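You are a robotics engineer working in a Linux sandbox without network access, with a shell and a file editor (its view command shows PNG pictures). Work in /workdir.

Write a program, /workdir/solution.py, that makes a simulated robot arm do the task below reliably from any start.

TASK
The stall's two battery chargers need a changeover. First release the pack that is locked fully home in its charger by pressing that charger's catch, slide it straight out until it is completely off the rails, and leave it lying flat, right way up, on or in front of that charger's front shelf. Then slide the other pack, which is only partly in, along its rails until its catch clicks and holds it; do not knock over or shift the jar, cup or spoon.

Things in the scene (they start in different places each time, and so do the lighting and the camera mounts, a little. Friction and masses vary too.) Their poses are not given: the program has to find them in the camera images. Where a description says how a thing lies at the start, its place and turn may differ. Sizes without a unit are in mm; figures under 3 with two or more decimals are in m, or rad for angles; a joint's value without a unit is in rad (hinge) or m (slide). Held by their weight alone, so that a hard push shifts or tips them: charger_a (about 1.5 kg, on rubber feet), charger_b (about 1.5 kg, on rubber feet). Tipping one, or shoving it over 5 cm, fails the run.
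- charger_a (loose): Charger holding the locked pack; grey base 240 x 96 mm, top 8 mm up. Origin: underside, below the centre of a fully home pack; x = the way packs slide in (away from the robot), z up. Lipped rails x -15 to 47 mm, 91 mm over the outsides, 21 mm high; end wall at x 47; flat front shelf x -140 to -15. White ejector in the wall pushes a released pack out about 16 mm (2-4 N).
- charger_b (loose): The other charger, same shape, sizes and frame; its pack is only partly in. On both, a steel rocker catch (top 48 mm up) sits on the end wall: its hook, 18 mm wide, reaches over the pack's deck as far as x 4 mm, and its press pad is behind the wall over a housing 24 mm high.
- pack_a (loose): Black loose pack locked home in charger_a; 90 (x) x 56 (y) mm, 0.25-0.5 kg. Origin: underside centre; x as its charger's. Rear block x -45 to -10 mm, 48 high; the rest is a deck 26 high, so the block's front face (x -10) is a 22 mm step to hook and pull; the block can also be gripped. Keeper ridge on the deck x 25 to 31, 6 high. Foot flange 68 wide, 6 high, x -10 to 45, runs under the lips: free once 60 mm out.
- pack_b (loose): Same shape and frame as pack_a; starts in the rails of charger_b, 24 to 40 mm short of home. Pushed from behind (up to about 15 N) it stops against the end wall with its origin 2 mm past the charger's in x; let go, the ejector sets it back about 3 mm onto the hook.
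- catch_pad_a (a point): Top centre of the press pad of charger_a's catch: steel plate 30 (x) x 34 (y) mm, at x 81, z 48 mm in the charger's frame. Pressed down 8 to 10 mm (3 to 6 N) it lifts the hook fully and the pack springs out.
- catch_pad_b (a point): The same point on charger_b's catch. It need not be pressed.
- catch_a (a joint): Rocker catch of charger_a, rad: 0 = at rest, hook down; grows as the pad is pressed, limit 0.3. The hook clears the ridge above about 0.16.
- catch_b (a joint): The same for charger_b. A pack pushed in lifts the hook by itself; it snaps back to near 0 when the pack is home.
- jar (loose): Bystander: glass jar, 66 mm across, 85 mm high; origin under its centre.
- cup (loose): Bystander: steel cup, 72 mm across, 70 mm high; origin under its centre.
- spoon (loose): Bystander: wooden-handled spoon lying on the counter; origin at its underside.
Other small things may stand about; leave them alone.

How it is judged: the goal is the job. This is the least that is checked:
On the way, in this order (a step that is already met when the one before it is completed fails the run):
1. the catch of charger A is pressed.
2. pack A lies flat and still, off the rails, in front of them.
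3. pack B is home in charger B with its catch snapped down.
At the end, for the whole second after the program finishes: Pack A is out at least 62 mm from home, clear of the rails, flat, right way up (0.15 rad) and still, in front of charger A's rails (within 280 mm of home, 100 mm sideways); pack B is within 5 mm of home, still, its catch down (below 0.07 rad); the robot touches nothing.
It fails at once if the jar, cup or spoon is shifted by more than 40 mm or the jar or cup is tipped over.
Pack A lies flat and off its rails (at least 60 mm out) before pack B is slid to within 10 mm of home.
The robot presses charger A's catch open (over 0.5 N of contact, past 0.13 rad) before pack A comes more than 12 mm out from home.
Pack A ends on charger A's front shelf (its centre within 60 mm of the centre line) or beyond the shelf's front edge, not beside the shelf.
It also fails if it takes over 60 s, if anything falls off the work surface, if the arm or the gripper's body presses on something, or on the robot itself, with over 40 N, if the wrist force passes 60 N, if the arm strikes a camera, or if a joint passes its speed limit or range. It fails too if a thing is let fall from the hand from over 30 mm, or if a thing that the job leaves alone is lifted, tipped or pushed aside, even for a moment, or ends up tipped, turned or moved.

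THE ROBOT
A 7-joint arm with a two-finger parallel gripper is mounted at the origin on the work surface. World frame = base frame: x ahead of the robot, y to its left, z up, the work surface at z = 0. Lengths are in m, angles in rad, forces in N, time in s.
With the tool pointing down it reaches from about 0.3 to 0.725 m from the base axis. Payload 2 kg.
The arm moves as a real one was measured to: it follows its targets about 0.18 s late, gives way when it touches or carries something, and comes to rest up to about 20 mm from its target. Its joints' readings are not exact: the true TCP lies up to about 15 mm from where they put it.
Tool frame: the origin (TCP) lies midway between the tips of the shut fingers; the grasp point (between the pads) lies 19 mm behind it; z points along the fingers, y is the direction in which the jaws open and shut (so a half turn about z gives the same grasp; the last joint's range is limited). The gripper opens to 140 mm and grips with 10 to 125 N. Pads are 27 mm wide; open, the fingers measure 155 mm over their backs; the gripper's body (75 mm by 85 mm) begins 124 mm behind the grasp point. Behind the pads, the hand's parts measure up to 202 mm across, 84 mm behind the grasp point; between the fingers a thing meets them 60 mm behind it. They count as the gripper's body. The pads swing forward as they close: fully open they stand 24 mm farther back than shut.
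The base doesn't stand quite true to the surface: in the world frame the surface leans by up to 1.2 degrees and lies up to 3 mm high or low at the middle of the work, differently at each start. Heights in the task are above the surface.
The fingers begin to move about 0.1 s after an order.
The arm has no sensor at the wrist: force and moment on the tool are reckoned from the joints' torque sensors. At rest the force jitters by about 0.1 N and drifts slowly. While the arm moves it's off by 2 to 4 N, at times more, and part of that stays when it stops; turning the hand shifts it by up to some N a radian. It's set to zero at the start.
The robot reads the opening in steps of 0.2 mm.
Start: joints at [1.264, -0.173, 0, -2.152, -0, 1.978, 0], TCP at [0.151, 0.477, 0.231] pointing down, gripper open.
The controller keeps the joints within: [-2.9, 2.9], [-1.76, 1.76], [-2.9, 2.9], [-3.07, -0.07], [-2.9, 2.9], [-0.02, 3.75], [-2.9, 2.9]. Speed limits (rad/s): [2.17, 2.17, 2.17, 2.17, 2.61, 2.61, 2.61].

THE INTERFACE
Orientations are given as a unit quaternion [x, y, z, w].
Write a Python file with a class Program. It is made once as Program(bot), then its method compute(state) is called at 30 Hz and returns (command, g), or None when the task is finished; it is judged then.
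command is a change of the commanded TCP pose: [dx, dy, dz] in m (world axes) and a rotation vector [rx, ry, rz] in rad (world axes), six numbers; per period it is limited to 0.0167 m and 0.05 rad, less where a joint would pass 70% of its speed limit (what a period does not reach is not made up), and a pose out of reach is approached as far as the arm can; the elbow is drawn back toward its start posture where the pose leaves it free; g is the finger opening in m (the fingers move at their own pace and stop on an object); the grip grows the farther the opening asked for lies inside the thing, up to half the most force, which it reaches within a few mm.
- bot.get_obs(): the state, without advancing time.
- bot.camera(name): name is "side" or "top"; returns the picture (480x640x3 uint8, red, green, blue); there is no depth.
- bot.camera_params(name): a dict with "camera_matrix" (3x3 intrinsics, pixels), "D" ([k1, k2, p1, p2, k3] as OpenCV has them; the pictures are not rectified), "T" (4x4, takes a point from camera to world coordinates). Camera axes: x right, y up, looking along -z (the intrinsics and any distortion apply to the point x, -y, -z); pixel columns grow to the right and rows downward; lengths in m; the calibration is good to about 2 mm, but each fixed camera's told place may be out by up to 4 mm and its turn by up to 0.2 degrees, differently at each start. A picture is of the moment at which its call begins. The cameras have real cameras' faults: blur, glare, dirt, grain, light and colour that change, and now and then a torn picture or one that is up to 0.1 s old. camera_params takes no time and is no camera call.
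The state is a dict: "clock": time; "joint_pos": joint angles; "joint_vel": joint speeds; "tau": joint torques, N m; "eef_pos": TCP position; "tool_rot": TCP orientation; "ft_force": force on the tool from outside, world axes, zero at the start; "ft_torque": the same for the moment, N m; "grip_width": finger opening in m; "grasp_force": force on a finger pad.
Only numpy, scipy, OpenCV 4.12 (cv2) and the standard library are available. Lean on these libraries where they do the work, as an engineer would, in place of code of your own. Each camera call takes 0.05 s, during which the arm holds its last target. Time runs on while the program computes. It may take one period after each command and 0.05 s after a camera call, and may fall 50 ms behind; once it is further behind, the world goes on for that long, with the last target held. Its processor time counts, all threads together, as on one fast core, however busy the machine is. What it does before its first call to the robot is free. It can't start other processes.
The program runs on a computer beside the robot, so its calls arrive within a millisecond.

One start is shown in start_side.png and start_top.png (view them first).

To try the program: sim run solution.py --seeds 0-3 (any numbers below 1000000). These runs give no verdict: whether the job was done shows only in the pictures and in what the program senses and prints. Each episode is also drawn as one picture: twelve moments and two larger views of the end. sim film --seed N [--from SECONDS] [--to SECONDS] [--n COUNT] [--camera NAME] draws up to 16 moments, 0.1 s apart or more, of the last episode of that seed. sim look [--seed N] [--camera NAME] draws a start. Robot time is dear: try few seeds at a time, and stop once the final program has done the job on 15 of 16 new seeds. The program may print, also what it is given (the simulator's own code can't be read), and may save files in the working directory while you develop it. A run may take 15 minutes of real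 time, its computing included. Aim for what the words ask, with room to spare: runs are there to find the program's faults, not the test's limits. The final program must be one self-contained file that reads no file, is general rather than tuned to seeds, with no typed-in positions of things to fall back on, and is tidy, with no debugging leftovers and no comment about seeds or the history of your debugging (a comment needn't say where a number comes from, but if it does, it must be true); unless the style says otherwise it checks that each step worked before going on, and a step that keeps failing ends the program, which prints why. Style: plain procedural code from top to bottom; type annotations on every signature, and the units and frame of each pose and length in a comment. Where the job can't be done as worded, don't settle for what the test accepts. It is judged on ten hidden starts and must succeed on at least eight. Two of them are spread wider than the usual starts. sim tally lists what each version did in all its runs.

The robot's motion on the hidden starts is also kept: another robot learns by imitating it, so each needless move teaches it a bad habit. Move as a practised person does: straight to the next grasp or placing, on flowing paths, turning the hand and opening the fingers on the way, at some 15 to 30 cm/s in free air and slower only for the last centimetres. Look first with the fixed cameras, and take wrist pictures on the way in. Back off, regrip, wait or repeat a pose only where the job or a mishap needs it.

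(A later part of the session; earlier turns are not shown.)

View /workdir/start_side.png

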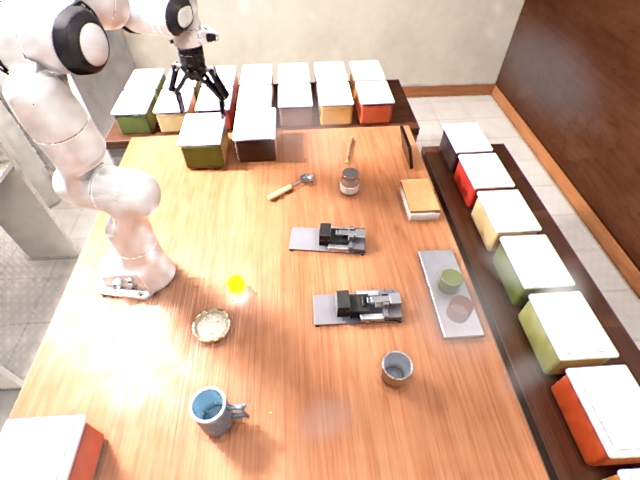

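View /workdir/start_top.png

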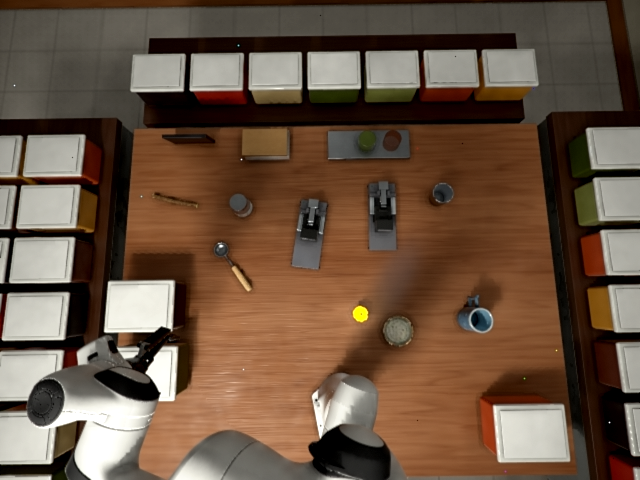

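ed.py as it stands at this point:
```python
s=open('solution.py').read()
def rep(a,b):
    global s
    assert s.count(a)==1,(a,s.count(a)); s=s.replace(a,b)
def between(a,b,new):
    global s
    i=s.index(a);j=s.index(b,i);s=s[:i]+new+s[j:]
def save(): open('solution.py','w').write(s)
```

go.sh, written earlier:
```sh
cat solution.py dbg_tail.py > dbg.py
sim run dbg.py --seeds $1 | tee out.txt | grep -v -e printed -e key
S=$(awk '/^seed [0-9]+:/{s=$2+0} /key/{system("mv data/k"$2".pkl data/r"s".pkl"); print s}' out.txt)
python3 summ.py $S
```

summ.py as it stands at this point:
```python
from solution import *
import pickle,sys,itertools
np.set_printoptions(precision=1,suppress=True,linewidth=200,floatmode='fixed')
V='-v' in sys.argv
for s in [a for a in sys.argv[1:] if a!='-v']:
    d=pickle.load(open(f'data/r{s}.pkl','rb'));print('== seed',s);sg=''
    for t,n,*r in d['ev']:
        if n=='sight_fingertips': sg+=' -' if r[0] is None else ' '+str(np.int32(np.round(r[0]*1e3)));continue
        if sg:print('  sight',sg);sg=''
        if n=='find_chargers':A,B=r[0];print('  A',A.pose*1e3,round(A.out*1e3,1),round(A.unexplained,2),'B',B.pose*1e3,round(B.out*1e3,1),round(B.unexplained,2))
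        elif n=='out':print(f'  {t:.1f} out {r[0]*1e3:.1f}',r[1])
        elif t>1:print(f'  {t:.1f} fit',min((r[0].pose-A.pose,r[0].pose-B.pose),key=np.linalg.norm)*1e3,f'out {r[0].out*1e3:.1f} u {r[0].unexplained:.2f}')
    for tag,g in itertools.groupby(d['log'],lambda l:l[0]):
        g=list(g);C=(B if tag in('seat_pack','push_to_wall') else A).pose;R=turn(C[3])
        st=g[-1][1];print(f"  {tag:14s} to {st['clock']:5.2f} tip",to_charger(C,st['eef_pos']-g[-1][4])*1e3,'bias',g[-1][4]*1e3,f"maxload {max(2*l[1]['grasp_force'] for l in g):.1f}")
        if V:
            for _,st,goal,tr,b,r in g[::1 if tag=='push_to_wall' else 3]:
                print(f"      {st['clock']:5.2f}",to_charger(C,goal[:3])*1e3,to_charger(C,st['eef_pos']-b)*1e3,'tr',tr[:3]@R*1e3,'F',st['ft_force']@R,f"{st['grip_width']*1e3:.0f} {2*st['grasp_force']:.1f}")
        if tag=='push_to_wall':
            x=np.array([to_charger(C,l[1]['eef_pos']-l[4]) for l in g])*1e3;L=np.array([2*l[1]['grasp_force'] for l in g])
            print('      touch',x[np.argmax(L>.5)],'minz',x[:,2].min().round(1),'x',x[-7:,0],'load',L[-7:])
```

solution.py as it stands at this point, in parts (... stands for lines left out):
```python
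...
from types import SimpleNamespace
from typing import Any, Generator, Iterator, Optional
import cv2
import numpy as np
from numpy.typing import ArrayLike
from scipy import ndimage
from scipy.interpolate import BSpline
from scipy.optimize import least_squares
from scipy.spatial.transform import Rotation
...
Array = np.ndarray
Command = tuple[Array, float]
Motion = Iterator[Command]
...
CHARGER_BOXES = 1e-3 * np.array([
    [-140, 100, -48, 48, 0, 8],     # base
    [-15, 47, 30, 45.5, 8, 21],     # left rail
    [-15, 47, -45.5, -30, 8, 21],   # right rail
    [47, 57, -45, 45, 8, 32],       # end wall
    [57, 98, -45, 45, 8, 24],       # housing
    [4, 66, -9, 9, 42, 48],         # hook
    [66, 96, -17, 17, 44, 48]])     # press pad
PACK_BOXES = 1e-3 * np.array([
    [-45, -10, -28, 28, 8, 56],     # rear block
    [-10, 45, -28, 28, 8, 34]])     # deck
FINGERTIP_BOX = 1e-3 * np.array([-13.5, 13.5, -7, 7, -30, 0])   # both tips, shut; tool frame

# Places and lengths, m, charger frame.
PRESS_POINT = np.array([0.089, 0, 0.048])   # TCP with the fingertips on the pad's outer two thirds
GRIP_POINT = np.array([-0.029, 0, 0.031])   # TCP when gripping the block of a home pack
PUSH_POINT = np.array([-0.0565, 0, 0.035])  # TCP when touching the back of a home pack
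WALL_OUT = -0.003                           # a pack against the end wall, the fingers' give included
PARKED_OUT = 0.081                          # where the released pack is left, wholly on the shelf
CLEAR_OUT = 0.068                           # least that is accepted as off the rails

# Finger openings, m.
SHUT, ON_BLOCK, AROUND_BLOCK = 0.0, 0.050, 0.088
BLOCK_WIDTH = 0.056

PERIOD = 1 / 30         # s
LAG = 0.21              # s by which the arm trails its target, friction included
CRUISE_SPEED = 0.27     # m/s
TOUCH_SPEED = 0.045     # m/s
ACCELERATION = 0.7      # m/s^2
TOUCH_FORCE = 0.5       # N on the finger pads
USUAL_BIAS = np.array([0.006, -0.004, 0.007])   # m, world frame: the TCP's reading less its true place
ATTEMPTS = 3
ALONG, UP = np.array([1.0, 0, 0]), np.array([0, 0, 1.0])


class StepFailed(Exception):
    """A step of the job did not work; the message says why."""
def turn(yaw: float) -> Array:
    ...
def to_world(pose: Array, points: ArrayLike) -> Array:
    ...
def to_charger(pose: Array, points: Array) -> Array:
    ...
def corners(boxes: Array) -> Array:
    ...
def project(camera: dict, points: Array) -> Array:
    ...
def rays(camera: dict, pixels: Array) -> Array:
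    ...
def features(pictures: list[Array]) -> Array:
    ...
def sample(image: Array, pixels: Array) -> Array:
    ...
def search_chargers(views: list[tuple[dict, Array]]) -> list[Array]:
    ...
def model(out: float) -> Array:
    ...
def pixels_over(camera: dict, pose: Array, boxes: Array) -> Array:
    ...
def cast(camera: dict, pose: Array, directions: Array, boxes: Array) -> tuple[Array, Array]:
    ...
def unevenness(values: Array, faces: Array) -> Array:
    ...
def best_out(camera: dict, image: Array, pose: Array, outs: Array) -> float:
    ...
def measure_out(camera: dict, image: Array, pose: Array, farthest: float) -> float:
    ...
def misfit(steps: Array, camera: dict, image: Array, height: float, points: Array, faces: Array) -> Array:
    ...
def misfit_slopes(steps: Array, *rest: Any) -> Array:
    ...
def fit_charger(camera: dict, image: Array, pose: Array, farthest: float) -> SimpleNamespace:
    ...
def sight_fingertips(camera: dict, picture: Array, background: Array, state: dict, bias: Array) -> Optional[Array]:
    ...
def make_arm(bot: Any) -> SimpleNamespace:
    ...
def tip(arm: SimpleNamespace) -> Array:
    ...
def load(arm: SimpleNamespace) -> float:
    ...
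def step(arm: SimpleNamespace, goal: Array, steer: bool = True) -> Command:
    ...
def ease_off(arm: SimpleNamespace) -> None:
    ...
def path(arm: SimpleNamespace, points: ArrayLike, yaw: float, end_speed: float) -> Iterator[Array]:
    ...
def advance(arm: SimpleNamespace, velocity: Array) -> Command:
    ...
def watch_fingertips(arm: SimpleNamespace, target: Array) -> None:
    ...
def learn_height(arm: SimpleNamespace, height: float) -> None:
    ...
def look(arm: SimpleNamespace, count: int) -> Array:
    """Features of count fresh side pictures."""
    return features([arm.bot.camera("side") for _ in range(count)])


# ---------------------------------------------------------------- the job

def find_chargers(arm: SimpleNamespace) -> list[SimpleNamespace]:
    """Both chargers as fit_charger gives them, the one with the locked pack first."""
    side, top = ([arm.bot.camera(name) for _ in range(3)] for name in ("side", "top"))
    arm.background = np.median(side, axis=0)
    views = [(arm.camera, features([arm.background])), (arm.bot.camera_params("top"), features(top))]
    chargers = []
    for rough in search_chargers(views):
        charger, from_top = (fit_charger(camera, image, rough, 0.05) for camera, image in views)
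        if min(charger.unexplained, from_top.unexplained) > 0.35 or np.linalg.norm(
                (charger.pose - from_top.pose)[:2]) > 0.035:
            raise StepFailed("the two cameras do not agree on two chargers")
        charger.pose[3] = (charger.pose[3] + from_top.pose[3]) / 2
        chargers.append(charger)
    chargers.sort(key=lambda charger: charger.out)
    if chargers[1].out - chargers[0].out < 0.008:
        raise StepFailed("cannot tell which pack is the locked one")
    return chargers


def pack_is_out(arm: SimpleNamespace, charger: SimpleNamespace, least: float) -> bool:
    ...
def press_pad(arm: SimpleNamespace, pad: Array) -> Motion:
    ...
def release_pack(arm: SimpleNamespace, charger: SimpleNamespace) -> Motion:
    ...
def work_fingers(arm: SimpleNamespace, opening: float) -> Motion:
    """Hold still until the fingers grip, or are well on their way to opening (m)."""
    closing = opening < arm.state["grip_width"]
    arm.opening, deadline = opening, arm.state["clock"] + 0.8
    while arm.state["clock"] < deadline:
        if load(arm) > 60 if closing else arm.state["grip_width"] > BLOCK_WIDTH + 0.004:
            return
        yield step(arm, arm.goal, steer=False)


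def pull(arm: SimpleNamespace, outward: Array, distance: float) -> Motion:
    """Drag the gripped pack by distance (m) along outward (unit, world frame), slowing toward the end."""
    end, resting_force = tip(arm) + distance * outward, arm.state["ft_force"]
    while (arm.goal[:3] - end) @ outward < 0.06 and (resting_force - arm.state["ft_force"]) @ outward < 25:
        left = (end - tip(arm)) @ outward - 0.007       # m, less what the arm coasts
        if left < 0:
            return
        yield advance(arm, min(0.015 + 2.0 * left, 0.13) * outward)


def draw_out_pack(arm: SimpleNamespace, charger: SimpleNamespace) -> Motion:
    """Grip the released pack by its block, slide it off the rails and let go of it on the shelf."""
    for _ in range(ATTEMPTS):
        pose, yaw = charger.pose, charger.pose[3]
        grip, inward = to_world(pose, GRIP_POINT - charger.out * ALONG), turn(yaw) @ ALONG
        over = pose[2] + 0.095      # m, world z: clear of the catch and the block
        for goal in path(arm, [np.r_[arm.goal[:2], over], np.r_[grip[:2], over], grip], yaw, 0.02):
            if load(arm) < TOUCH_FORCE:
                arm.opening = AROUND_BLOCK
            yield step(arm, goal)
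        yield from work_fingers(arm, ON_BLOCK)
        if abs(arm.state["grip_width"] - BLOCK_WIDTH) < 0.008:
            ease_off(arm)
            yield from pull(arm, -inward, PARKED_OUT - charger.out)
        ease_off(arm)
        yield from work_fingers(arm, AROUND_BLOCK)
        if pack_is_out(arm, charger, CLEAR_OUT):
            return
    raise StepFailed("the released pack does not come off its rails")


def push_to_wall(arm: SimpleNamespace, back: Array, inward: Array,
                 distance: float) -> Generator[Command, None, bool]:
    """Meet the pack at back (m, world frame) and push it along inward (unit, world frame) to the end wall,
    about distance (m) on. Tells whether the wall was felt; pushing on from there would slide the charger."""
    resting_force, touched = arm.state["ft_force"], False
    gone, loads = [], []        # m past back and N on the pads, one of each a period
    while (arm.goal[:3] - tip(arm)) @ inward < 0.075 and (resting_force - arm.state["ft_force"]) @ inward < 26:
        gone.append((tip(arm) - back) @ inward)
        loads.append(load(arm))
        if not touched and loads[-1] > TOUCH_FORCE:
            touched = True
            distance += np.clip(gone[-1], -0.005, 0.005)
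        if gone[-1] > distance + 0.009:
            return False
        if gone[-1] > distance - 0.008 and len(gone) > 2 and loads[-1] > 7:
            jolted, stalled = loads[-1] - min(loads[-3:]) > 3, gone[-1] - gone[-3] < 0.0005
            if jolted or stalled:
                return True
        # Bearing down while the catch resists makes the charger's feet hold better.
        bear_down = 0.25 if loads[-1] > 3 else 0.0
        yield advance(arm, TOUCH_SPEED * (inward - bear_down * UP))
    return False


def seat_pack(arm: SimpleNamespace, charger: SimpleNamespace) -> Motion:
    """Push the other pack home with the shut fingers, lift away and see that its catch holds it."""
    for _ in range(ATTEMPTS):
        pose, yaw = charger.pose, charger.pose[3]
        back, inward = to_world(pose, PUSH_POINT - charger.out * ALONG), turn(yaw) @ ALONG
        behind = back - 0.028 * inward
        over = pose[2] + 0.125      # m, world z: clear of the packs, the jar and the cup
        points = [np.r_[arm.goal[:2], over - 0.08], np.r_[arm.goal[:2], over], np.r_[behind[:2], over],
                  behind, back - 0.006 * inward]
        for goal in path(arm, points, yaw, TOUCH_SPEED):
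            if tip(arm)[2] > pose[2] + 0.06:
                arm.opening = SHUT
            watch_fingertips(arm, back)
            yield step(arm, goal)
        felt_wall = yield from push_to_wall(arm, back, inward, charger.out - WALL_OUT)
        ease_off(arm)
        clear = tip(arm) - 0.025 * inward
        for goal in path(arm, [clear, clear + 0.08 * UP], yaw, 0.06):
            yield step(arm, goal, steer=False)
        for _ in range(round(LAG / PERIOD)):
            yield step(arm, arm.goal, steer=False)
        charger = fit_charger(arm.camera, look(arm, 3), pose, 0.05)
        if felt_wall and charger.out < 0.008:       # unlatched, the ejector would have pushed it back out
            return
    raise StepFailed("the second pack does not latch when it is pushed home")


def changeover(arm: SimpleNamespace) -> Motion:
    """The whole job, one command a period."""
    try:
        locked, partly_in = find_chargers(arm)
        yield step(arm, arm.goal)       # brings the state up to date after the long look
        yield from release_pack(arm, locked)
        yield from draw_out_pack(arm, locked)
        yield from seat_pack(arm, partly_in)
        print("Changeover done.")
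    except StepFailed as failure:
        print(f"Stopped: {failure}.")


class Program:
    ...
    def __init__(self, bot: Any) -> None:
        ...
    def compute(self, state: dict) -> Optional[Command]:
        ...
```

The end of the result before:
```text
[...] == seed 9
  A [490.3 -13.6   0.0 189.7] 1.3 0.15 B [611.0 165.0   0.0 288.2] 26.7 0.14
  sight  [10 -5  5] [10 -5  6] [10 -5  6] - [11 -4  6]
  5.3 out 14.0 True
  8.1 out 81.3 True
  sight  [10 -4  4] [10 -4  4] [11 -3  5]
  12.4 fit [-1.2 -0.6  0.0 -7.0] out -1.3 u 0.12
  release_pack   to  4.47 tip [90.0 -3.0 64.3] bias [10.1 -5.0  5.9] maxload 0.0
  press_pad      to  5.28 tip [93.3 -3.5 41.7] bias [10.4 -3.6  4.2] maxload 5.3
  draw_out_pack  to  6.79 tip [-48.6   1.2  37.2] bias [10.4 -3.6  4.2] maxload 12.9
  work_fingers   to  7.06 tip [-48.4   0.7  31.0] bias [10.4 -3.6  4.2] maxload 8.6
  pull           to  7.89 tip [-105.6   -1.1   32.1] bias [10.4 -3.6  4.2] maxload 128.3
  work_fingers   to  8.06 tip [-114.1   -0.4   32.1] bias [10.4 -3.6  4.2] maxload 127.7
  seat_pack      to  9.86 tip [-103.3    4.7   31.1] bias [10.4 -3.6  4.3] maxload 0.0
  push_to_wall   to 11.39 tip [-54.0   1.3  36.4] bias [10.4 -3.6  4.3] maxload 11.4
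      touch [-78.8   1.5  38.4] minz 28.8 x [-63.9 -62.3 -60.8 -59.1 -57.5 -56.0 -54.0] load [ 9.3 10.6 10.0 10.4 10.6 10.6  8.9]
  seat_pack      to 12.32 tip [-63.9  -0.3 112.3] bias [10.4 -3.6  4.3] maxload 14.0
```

```bash
cd /workdir; cat > ends.py <<'E'
from solution import *
import pickle,sys
o=[]
for s in sys.argv[1:]:
    d=pickle.load(open(f'data/r{s}.pkl','rb'));cam=d['p']['side']
    A,B=[e[2] for e in d['ev'] if e[1]=='find_chargers'][0]
    pics=[p[3] for p in d['pics'][-3:]];im=np.median(pics,0).astype(np.uint8)[...,::-1].copy();col=[];txt=''
    for C,n in((A,'A'),(B,'B')):
        f=fit_charger(cam,features(pics),C.pose,.12);txt+=f' {n} out {f.out*1e3:5.1f} charger moved {np.linalg.norm((f.pose-C.pose)[:2])*1e3:.1f} |'
        c=project(cam,to_world(C.pose,[[-.02,0,.025]]))[0]
        t=cv2.resize(cv2.getRectSubPix(im,(110,66),tuple(c)),(500,300),interpolation=cv2.INTER_CUBIC);cv2.putText(t,s+n,(5,25),0,.8,(0,255,255),2);col.append(t)
    o.append(np.vstack(col))
    L=d['log'];k=max(i for i,l in enumerate(L) if l[0]=='push_to_wall');z=L[k][1]['eef_pos'][2]
    print(s,txt,'load while rising',max(2*l[1]['grasp_force'] for l in L[k:] if l[1]['eef_pos'][2]>z+.002))
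while len(o)%4:o.append(o[0]*0)
cv2.imwrite('m.png',np.vstack([np.hstack(o[i:i+4]) for i in range(0,len(o),4)]))
E
python3 ends.py 2 3 4 5 6 7 8 9
for s in $(seq 23 57); do p=$(sim look --seed $s --camera side | awk '{print $2}'); cp $p data/look_side_$s.png; done
python3 - <<'E'
import cv2,numpy as np
ims=[cv2.putText(cv2.imread(f'data/look_side_{s}.png')[150:420,210:495].copy(),str(s),(3,22),0,.7,(255,0,0),2) for s in range(23,58)]
cv2.imwrite('m2.png',np.vstack([np.hstack(ims[i*7:i*7+7]) for i in range(5)]))
E
```

View /workdir/m.png

View /workdir/m2.png

```text
2  A out  81.0 charger moved 3.3 | B out  -1.3 charger moved 1.2 | load while rising 0.0
3  A out  81.3 charger moved 0.2 | B out   1.3 charger moved 0.6 | load while rising 0.0
4  A out  59.0 charger moved 1.9 | B out   0.0 charger moved 0.8 | load while rising 0.0
5  A out  84.0 charger moved 0.2 | B out  -2.7 charger moved 1.5 | load while rising 0.0
6  A out  67.3 charger moved 1.2 | B out  -1.3 charger moved 0.2 | load while rising 0.0
7  A out  77.0 charger moved 0.9 | B out   0.0 charger moved 1.7 | load while rising 0.0
8  A out  81.3 charger moved 1.5 | B out  -1.3 charger moved 0.7 | load while rising 0.0
9  A out  78.3 charger moved 0.6 | B out  -1.3 charger moved 1.3 | load while rising 0.0
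```

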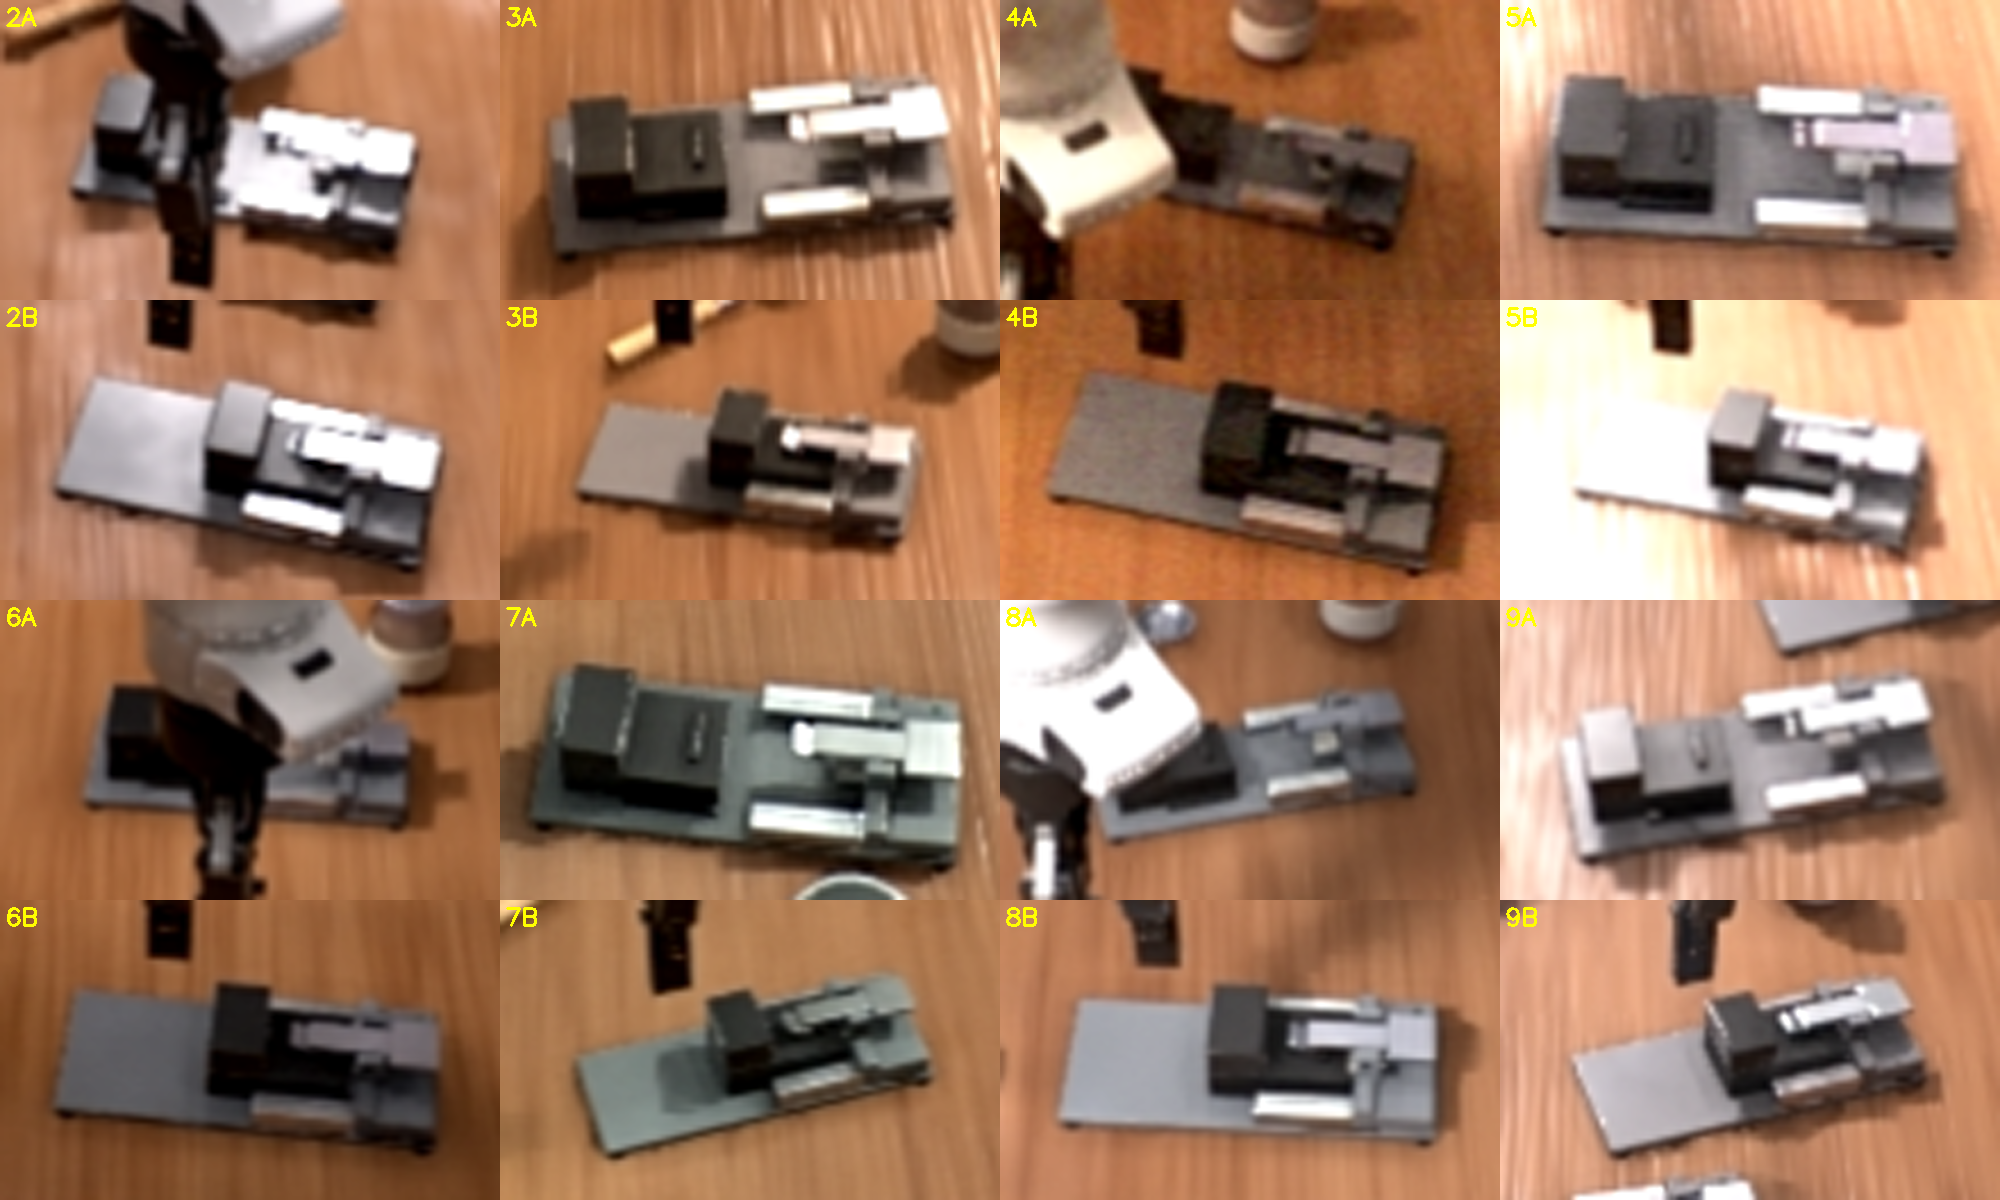

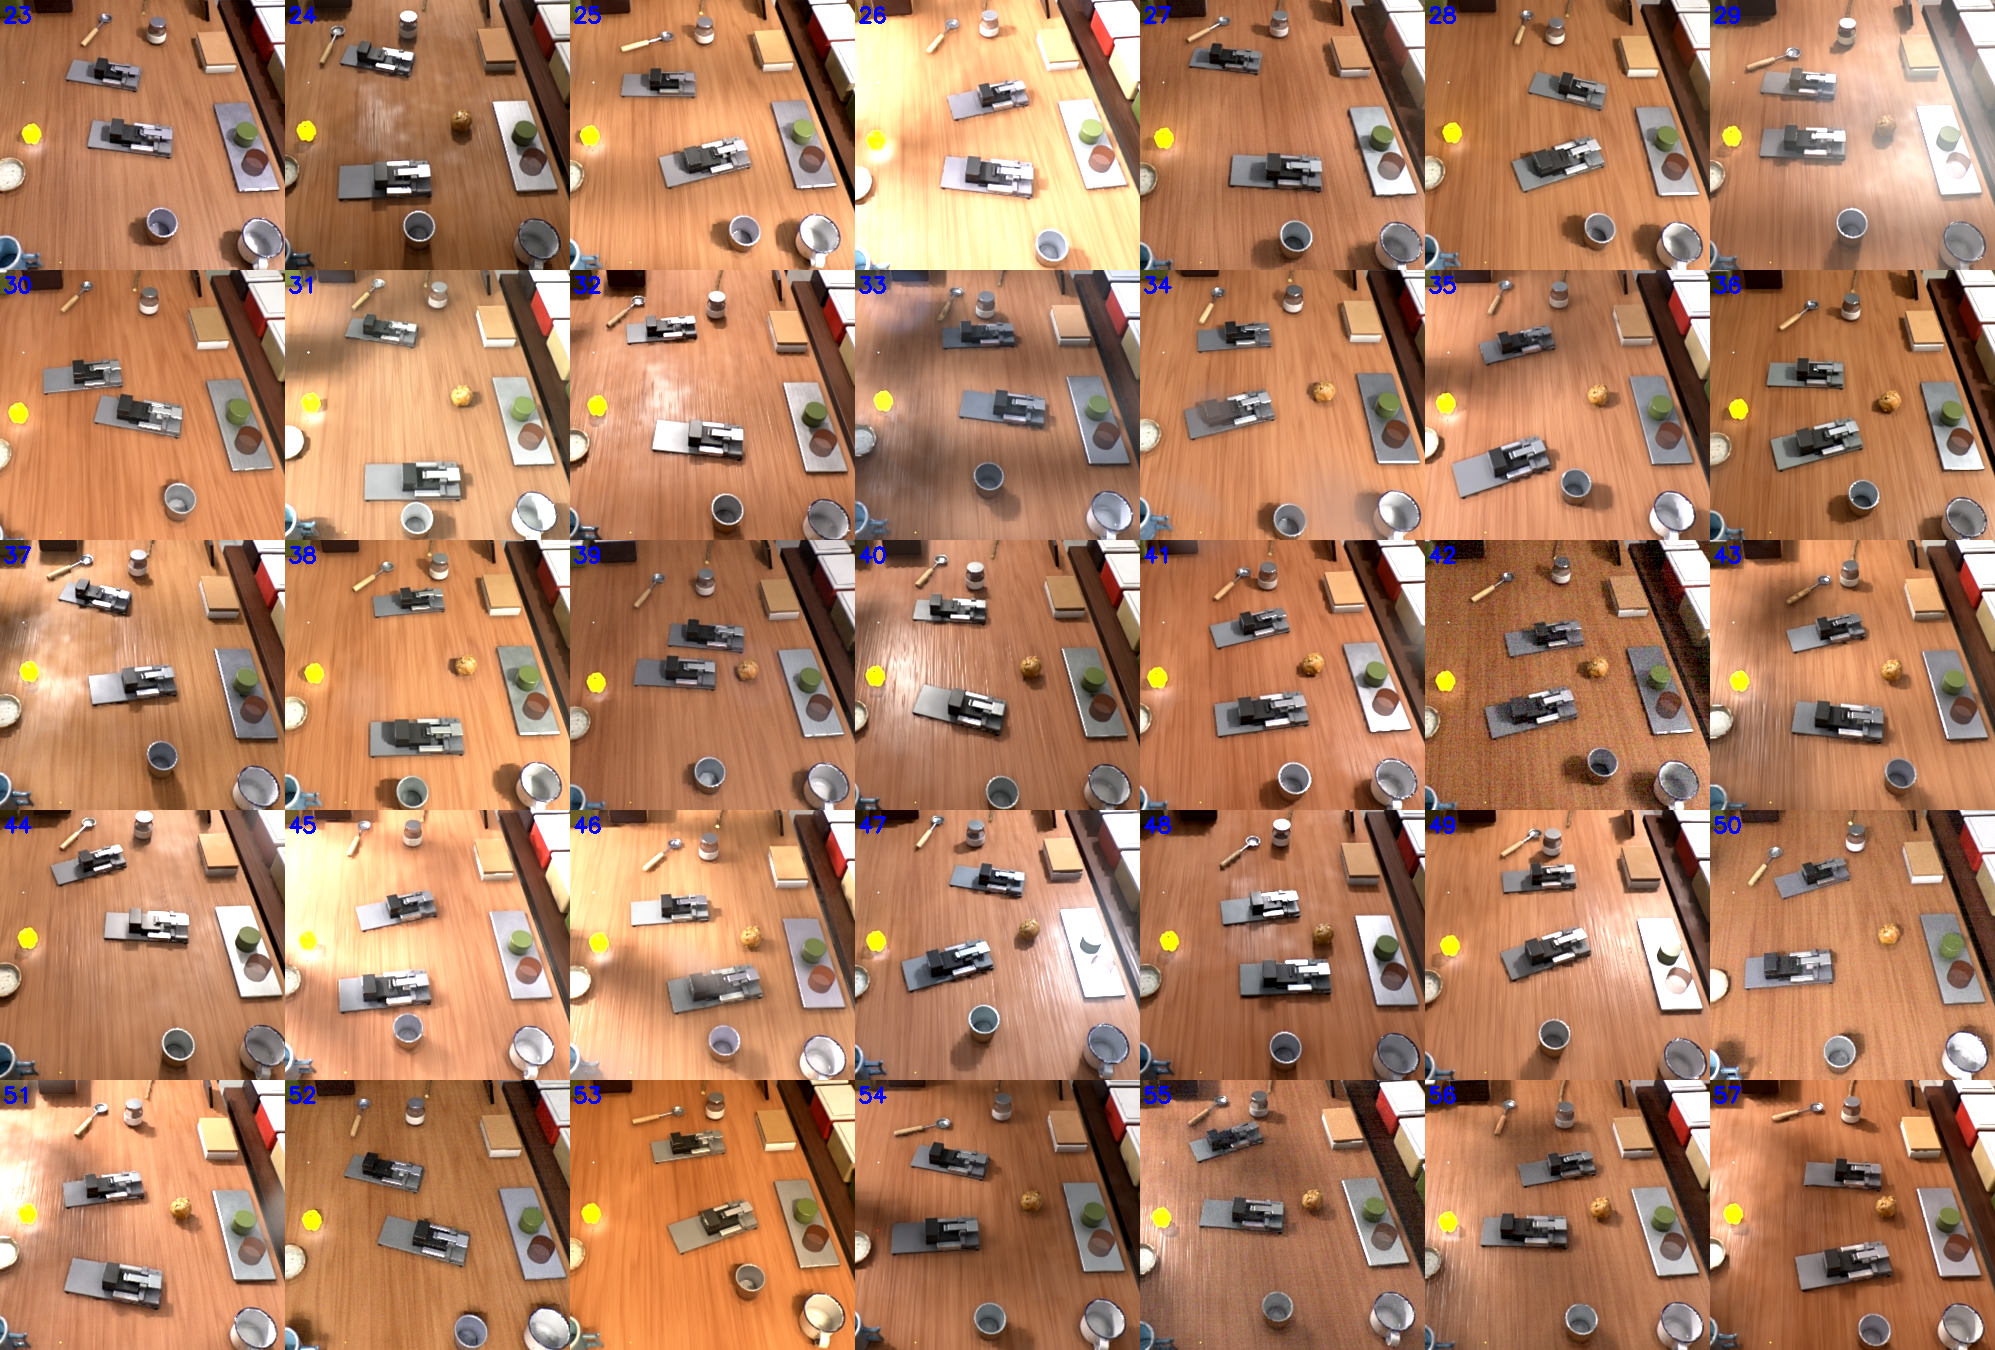

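```bash
cd /workdir; python3 - <<'E'
from ed import *
rep('[0.089, 0, 0.048]','[0.086, 0, 0.048]')
rep('''distance: float) -> Motion:
    """Drag the gripped pack by distance (m) along outward (unit, world frame), slowing toward the end."""''','''distance: float) -> Generator[Command, None, bool]:
    """Drag the gripped pack by distance (m) along outward (unit, world frame); tells whether it got there."""''')
rep('''        if left < 0:
            return
        yield advance(arm, min(0.015 + 2.0 * left, 0.13) * outward)
''','''        if left < 0:
            return holds_block(arm)
        yield advance(arm, min(0.015 + 2.0 * left, 0.13) * outward)
    return False
''')
rep('def pull(','''def holds_block(arm: SimpleNamespace) -> bool:
    """Whether the fingers are squeezing something as wide as a pack's block."""
    return abs(arm.state["grip_width"] - BLOCK_WIDTH) < 0.008 and load(arm) > GRIP_FORCE


def pull(''')
rep('load(arm) > 60 if','load(arm) > GRIP_FORCE if')
rep('USUAL_BIAS = ','GRIP_FORCE = 60.0       # N on the finger pads, at the least, when they hold a pack\nUSUAL_BIAS = ')
between('        if abs(arm.state["grip_width"] - BLOCK_WIDTH) < 0.008:','    raise StepFailed("the released','''        pulled = False
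        if holds_block(arm):
            ease_off(arm)
            pulled = yield from pull(arm, -inward, PARKED_OUT - charger.out)
        ease_off(arm)
        yield from work_fingers(arm, AROUND_BLOCK)
        if pack_is_out(arm, charger, FREE_OUT) and pulled:
            return
''')
rep('CLEAR_OUT = 0.068                           # least that is accepted as off the rails','FREE_OUT = 0.062                            # a pack just clear of the rails')
save()
E
for s in 33-34 39 42 46; do bash go.sh $s | grep -v -e changeover -e drawn -e work_f -e '^. run'; done; python3 ends.py 33 34 39 42 46
```

View /workdir/m.png

```text
seed 33: ran (14.53 s, 0.82 s of it while the program computed)
  peaks (forces smoothed over 0.04 s; joint_speed as a share of its limit): {'wrist_N': 14.62, 'joint_speed': 0.66}
    Changeover done.
seed 34: ran (14.01 s, 1.21 s of it while the program computed)
  peaks (forces smoothed over 0.04 s; joint_speed as a share of its limit): {'wrist_N': 19.54, 'joint_speed': 0.5}
    Changeover done.
== seed 33
  A [ 622.6  -93.9    0.0 -176.9] -1.3 0.14 B [568.7 205.2   0.0  32.8] 33.7 0.18
  sight  - - [ 7 -2  9] [ 6 -2  8] [ 6 -1  9]
  5.7 out 14.0 True
  8.4 out 87.0 True
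  sight  [8 2 7] - [9 0 4] [9 0 5] [10  1  6]
  13.0 fit [  0.9  -0.1   0.0 -10.1] out -1.3 u 0.12
  release_pack   to  4.69 tip [86.7 -1.6 62.8] bias [ 6.1 -2.6  8.4] maxload 0.0
  press_pad      to  5.62 tip [90.8 -0.9 41.3] bias [7.1 0.4 5.4] maxload 6.4
  draw_out_pack  to  7.14 tip [-50.0   1.5  39.2] bias [7.1 0.4 5.4] maxload 13.0
  pull           to  8.24 tip [-107.9    2.1   31.5] bias [7.1 0.4 5.4] maxload 128.8
  seat_pack      to 10.47 tip [-117.7   -4.2   29.9] bias [8.5 0.9 5.5] maxload 0.0
  push_to_wall   to 12.04 tip [-57.1   0.1  34.9] bias [8.8 1.1 5.6] maxload 9.4
      touch [-90.3   2.0  36.9] minz 26.8 x [-66.1 -64.9 -63.4 -61.9 -60.2 -58.6 -57.1] load [8.9 8.0 9.1 8.3 8.9 8.9 7.0]
  seat_pack      to 12.97 tip [-68.7  -1.6 111.0] bias [8.8 1.1 5.6] maxload 11.4
== seed 34
  A [461.9 185.3   0.0  98.8] 2.7 0.12 B [ 454.6 -113.6    0.0  278.1] 39.3 0.18
  sight  - [ 6 -4  7] [ 6 -4  8] [ 6 -4  7] [ 6 -4  7]
  4.8 out 16.7 True
  7.6 out 85.3 True
  sight  - [ 6 -3  2] [ 6 -5  1] [ 5 -6  1] [ 5 -6  0] [ 6 -5  1]
  12.4 fit [ 1.5 -0.9  0.0 -6.2] out 1.3 u 0.19
  release_pack   to  3.85 tip [87.4 -3.2 66.5] bias [ 6.0 -4.0  7.0] maxload 0.0
  press_pad      to  4.75 tip [90.2 -3.6 41.3] bias [ 6.2 -1.0  4.3] maxload 6.8
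  draw_out_pack  to  6.27 tip [-51.4  -0.6  37.3] bias [ 6.2 -1.0  4.3] maxload 14.4
  pull           to  7.37 tip [-107.3    4.4   31.7] bias [ 6.2 -1.0  4.3] maxload 128.4
  seat_pack      to  9.75 tip [-120.1   -2.6   36.7] bias [ 5.6 -4.8  1.1] maxload 0.0
  push_to_wall   to 11.42 tip [-56.9  -2.6  34.7] bias [ 5.5 -5.5  0.7] maxload 10.9
      touch [-93.6  -0.7  36.6] minz 26.9 x [-65.9 -64.5 -62.9 -61.4 -59.9 -58.4 -56.9] load [ 9.6 10.0  9.8  9.8 10.0 10.1  8.4]
  seat_pack      to 12.35 tip [-74.3  -4.4 107.1] bias [ 5.5 -5.5  0.7] maxload 14.3
seed 39: ran (13.67 s, 0.75 s of it while the program computed)
  peaks (forces smoothed over 0.04 s; joint_speed as a share of its limit): {'wrist_N': 17.98, 'joint_speed': 0.54}
    Changeover done.
== seed 39
  A [ 512.3  -43.6    0.0 -136.8] 2.7 0.12 B [ 621.4   97.4    0.0 -187.1] 39.0 0.12
  sight  [ 5 -3  8] [ 5 -3  8] [  4 -16  -5] - [ 5 -3  8]
  5.0 out 18.3 True
  7.8 out 85.3 True
  sight  [ 6 -2  8] [ 7 -2  8] [ 7 -2  8]
  12.1 fit [-0.4  0.1  0.0 -2.5] out 2.7 u 0.13
  release_pack   to  4.19 tip [88.3 -2.1 64.5] bias [ 5.3 -3.3  7.7] maxload 0.0
  press_pad      to  4.99 tip [91.7 -0.8 41.6] bias [ 5.4 -2.9  7.3] maxload 5.7
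  draw_out_pack  to  6.51 tip [-52.9  -0.5  37.9] bias [ 5.4 -2.9  7.3] maxload 13.4
  pull           to  7.58 tip [-105.8    2.4   30.7] bias [ 5.4 -2.9  7.3] maxload 128.7
  seat_pack      to  9.44 tip [-118.1    3.6   31.9] bias [ 6.0 -2.5  7.7] maxload 0.0
  push_to_wall   to 11.14 tip [-58.1   1.2  35.6] bias [ 6.2 -2.4  7.8] maxload 12.0
      touch [-92.9   2.9  38.5] minz 30.5 x [-68.1 -66.5 -65.0 -63.3 -61.7 -60.2 -58.1] load [ 9.3 10.4 10.0 10.2 10.5  9.5  8.7]
  seat_pack      to 12.07 tip [-69.5   3.9 111.3] bias [ 6.2 -2.4  7.8] maxload 14.3
seed 42: ran (13.54 s, 0.76 s of it while the program computed)
  peaks (forces smoothed over 0.04 s; joint_speed as a share of its limit): {'wrist_N': 17.05, 'joint_speed': 0.62}
    Changeover done.
== seed 42
  A [584.5  94.9   0.0 131.8] 5.7 0.15 B [ 521.4 -169.9    0.0  203.4] 28.0 0.17
  sight  [ 6 -5  5] [ 4 -6  5] [ 4 -5  5] [ 4 -6  5] [ 4 -6  5]
  4.7 out 18.3 True
  7.5 out 82.7 True
  sight  - [  5 -13  11] [  3 -14  11] [  3 -14  11] [  4 -13  11]
  11.9 fit [0.4 0.1 0.0 3.4] out 3.0 u 0.19
  release_pack   to  3.97 tip [89.3 -1.0 64.6] bias [ 4.4 -5.7  4.8] maxload 0.0
  press_pad      to  4.67 tip [96.1  8.6 39.3] bias [  2.5 -12.5  11.7] maxload 5.3
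  draw_out_pack  to  6.22 tip [-53.1   0.3  38.9] bias [  2.5 -12.5  11.7] maxload 12.6
  pull           to  7.28 tip [-105.8    3.1   30.8] bias [  2.5 -12.5  11.7] maxload 128.2
  seat_pack      to  9.52 tip [-111.1    2.1   32.6] bias [  3.1 -13.1  11.2] maxload 0.0
  push_to_wall   to 10.98 tip [-57.0  -5.6  37.5] bias [  3.1 -13.1  11.2] maxload 10.3
      touch [-83.3  -2.5  36.7] minz 27.0 x [-65.7 -64.3 -62.9 -61.4 -59.8 -58.4 -57.0] load [8.4 9.2 8.8 9.2 9.4 9.5 7.2]
  seat_pack      to 11.92 tip [-72.0  -7.0 113.3] bias [  3.1 -13.1  11.2] maxload 15.7
seed 46: ran (13.78 s, 0.8 s of it while the program computed)
  peaks (forces smoothed over 0.04 s; joint_speed as a share of its limit): {'wrist_N': 17.75, 'joint_speed': 0.52}
    Changeover done.
== seed 46
  A [484.6  70.3   0.0  86.9] 0.0 0.12 B [ 607.5 -201.0    0.0  193.3] 39.3 0.16
  sight  [ 7 -5  5] [ 7 -5  6] [ 7 -6  5] [ 6 -6  5] [ 7 -6  5]
  4.7 out 14.0 True
  7.4 out 84.0 True
  sight  - [ 3 -8  3] [ 5 -8  3] [ 5 -6  4] [  6 -14   0]
  12.2 fit [ 0.7 -0.2  0.0  5.3] out 4.3 u 0.19
  release_pack   to  3.83 tip [87.4 -3.3 64.7] bias [ 6.7 -5.4  5.3] maxload 0.0
  press_pad      to  4.62 tip [91.3 -2.1 41.9] bias [ 6.7 -5.4  5.1] maxload 7.0
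  draw_out_pack  to  6.14 tip [-48.7  -0.6  36.8] bias [ 6.7 -5.4  5.1] maxload 14.2
  pull           to  7.24 tip [-106.7    2.9   31.2] bias [ 6.7 -5.4  5.1] maxload 129.1
  seat_pack      to  9.57 tip [-114.8    0.1   30.5] bias [ 5.4 -7.5  3.6] maxload 0.0
  push_to_wall   to 11.24 tip [-59.5  -2.9  38.1] bias [ 5.4 -7.7  3.5] maxload 11.8
      touch [-96.2  -4.4  37.3] minz 28.5 x [-68.5 -67.2 -65.7 -64.1 -62.5 -60.9 -59.5] load [10.5 10.3 10.9 10.6 11.1 11.2  9.4]
  seat_pack      to 12.18 tip [-68.5  -8.0 115.6] bias [ 5.4 -7.7  3.5] maxload 16.6
33  A out  77.0 charger moved 1.3 | B out  -1.3 charger moved 0.9 | load while rising 0.0
34  A out  23.7 charger moved 1.1 | B out   1.3 charger moved 1.7 | load while rising 0.0
39  A out  78.3 charger moved 0.7 | B out   2.7 charger moved 0.4 | load while rising 0.0
42  A out  33.7 charger moved 1.0 | B out   3.0 charger moved 0.4 | load while rising 0.0
46  A out  78.3 charger moved 3.4 | B out   4.3 charger moved 0.7 | load while rising 0.0
```

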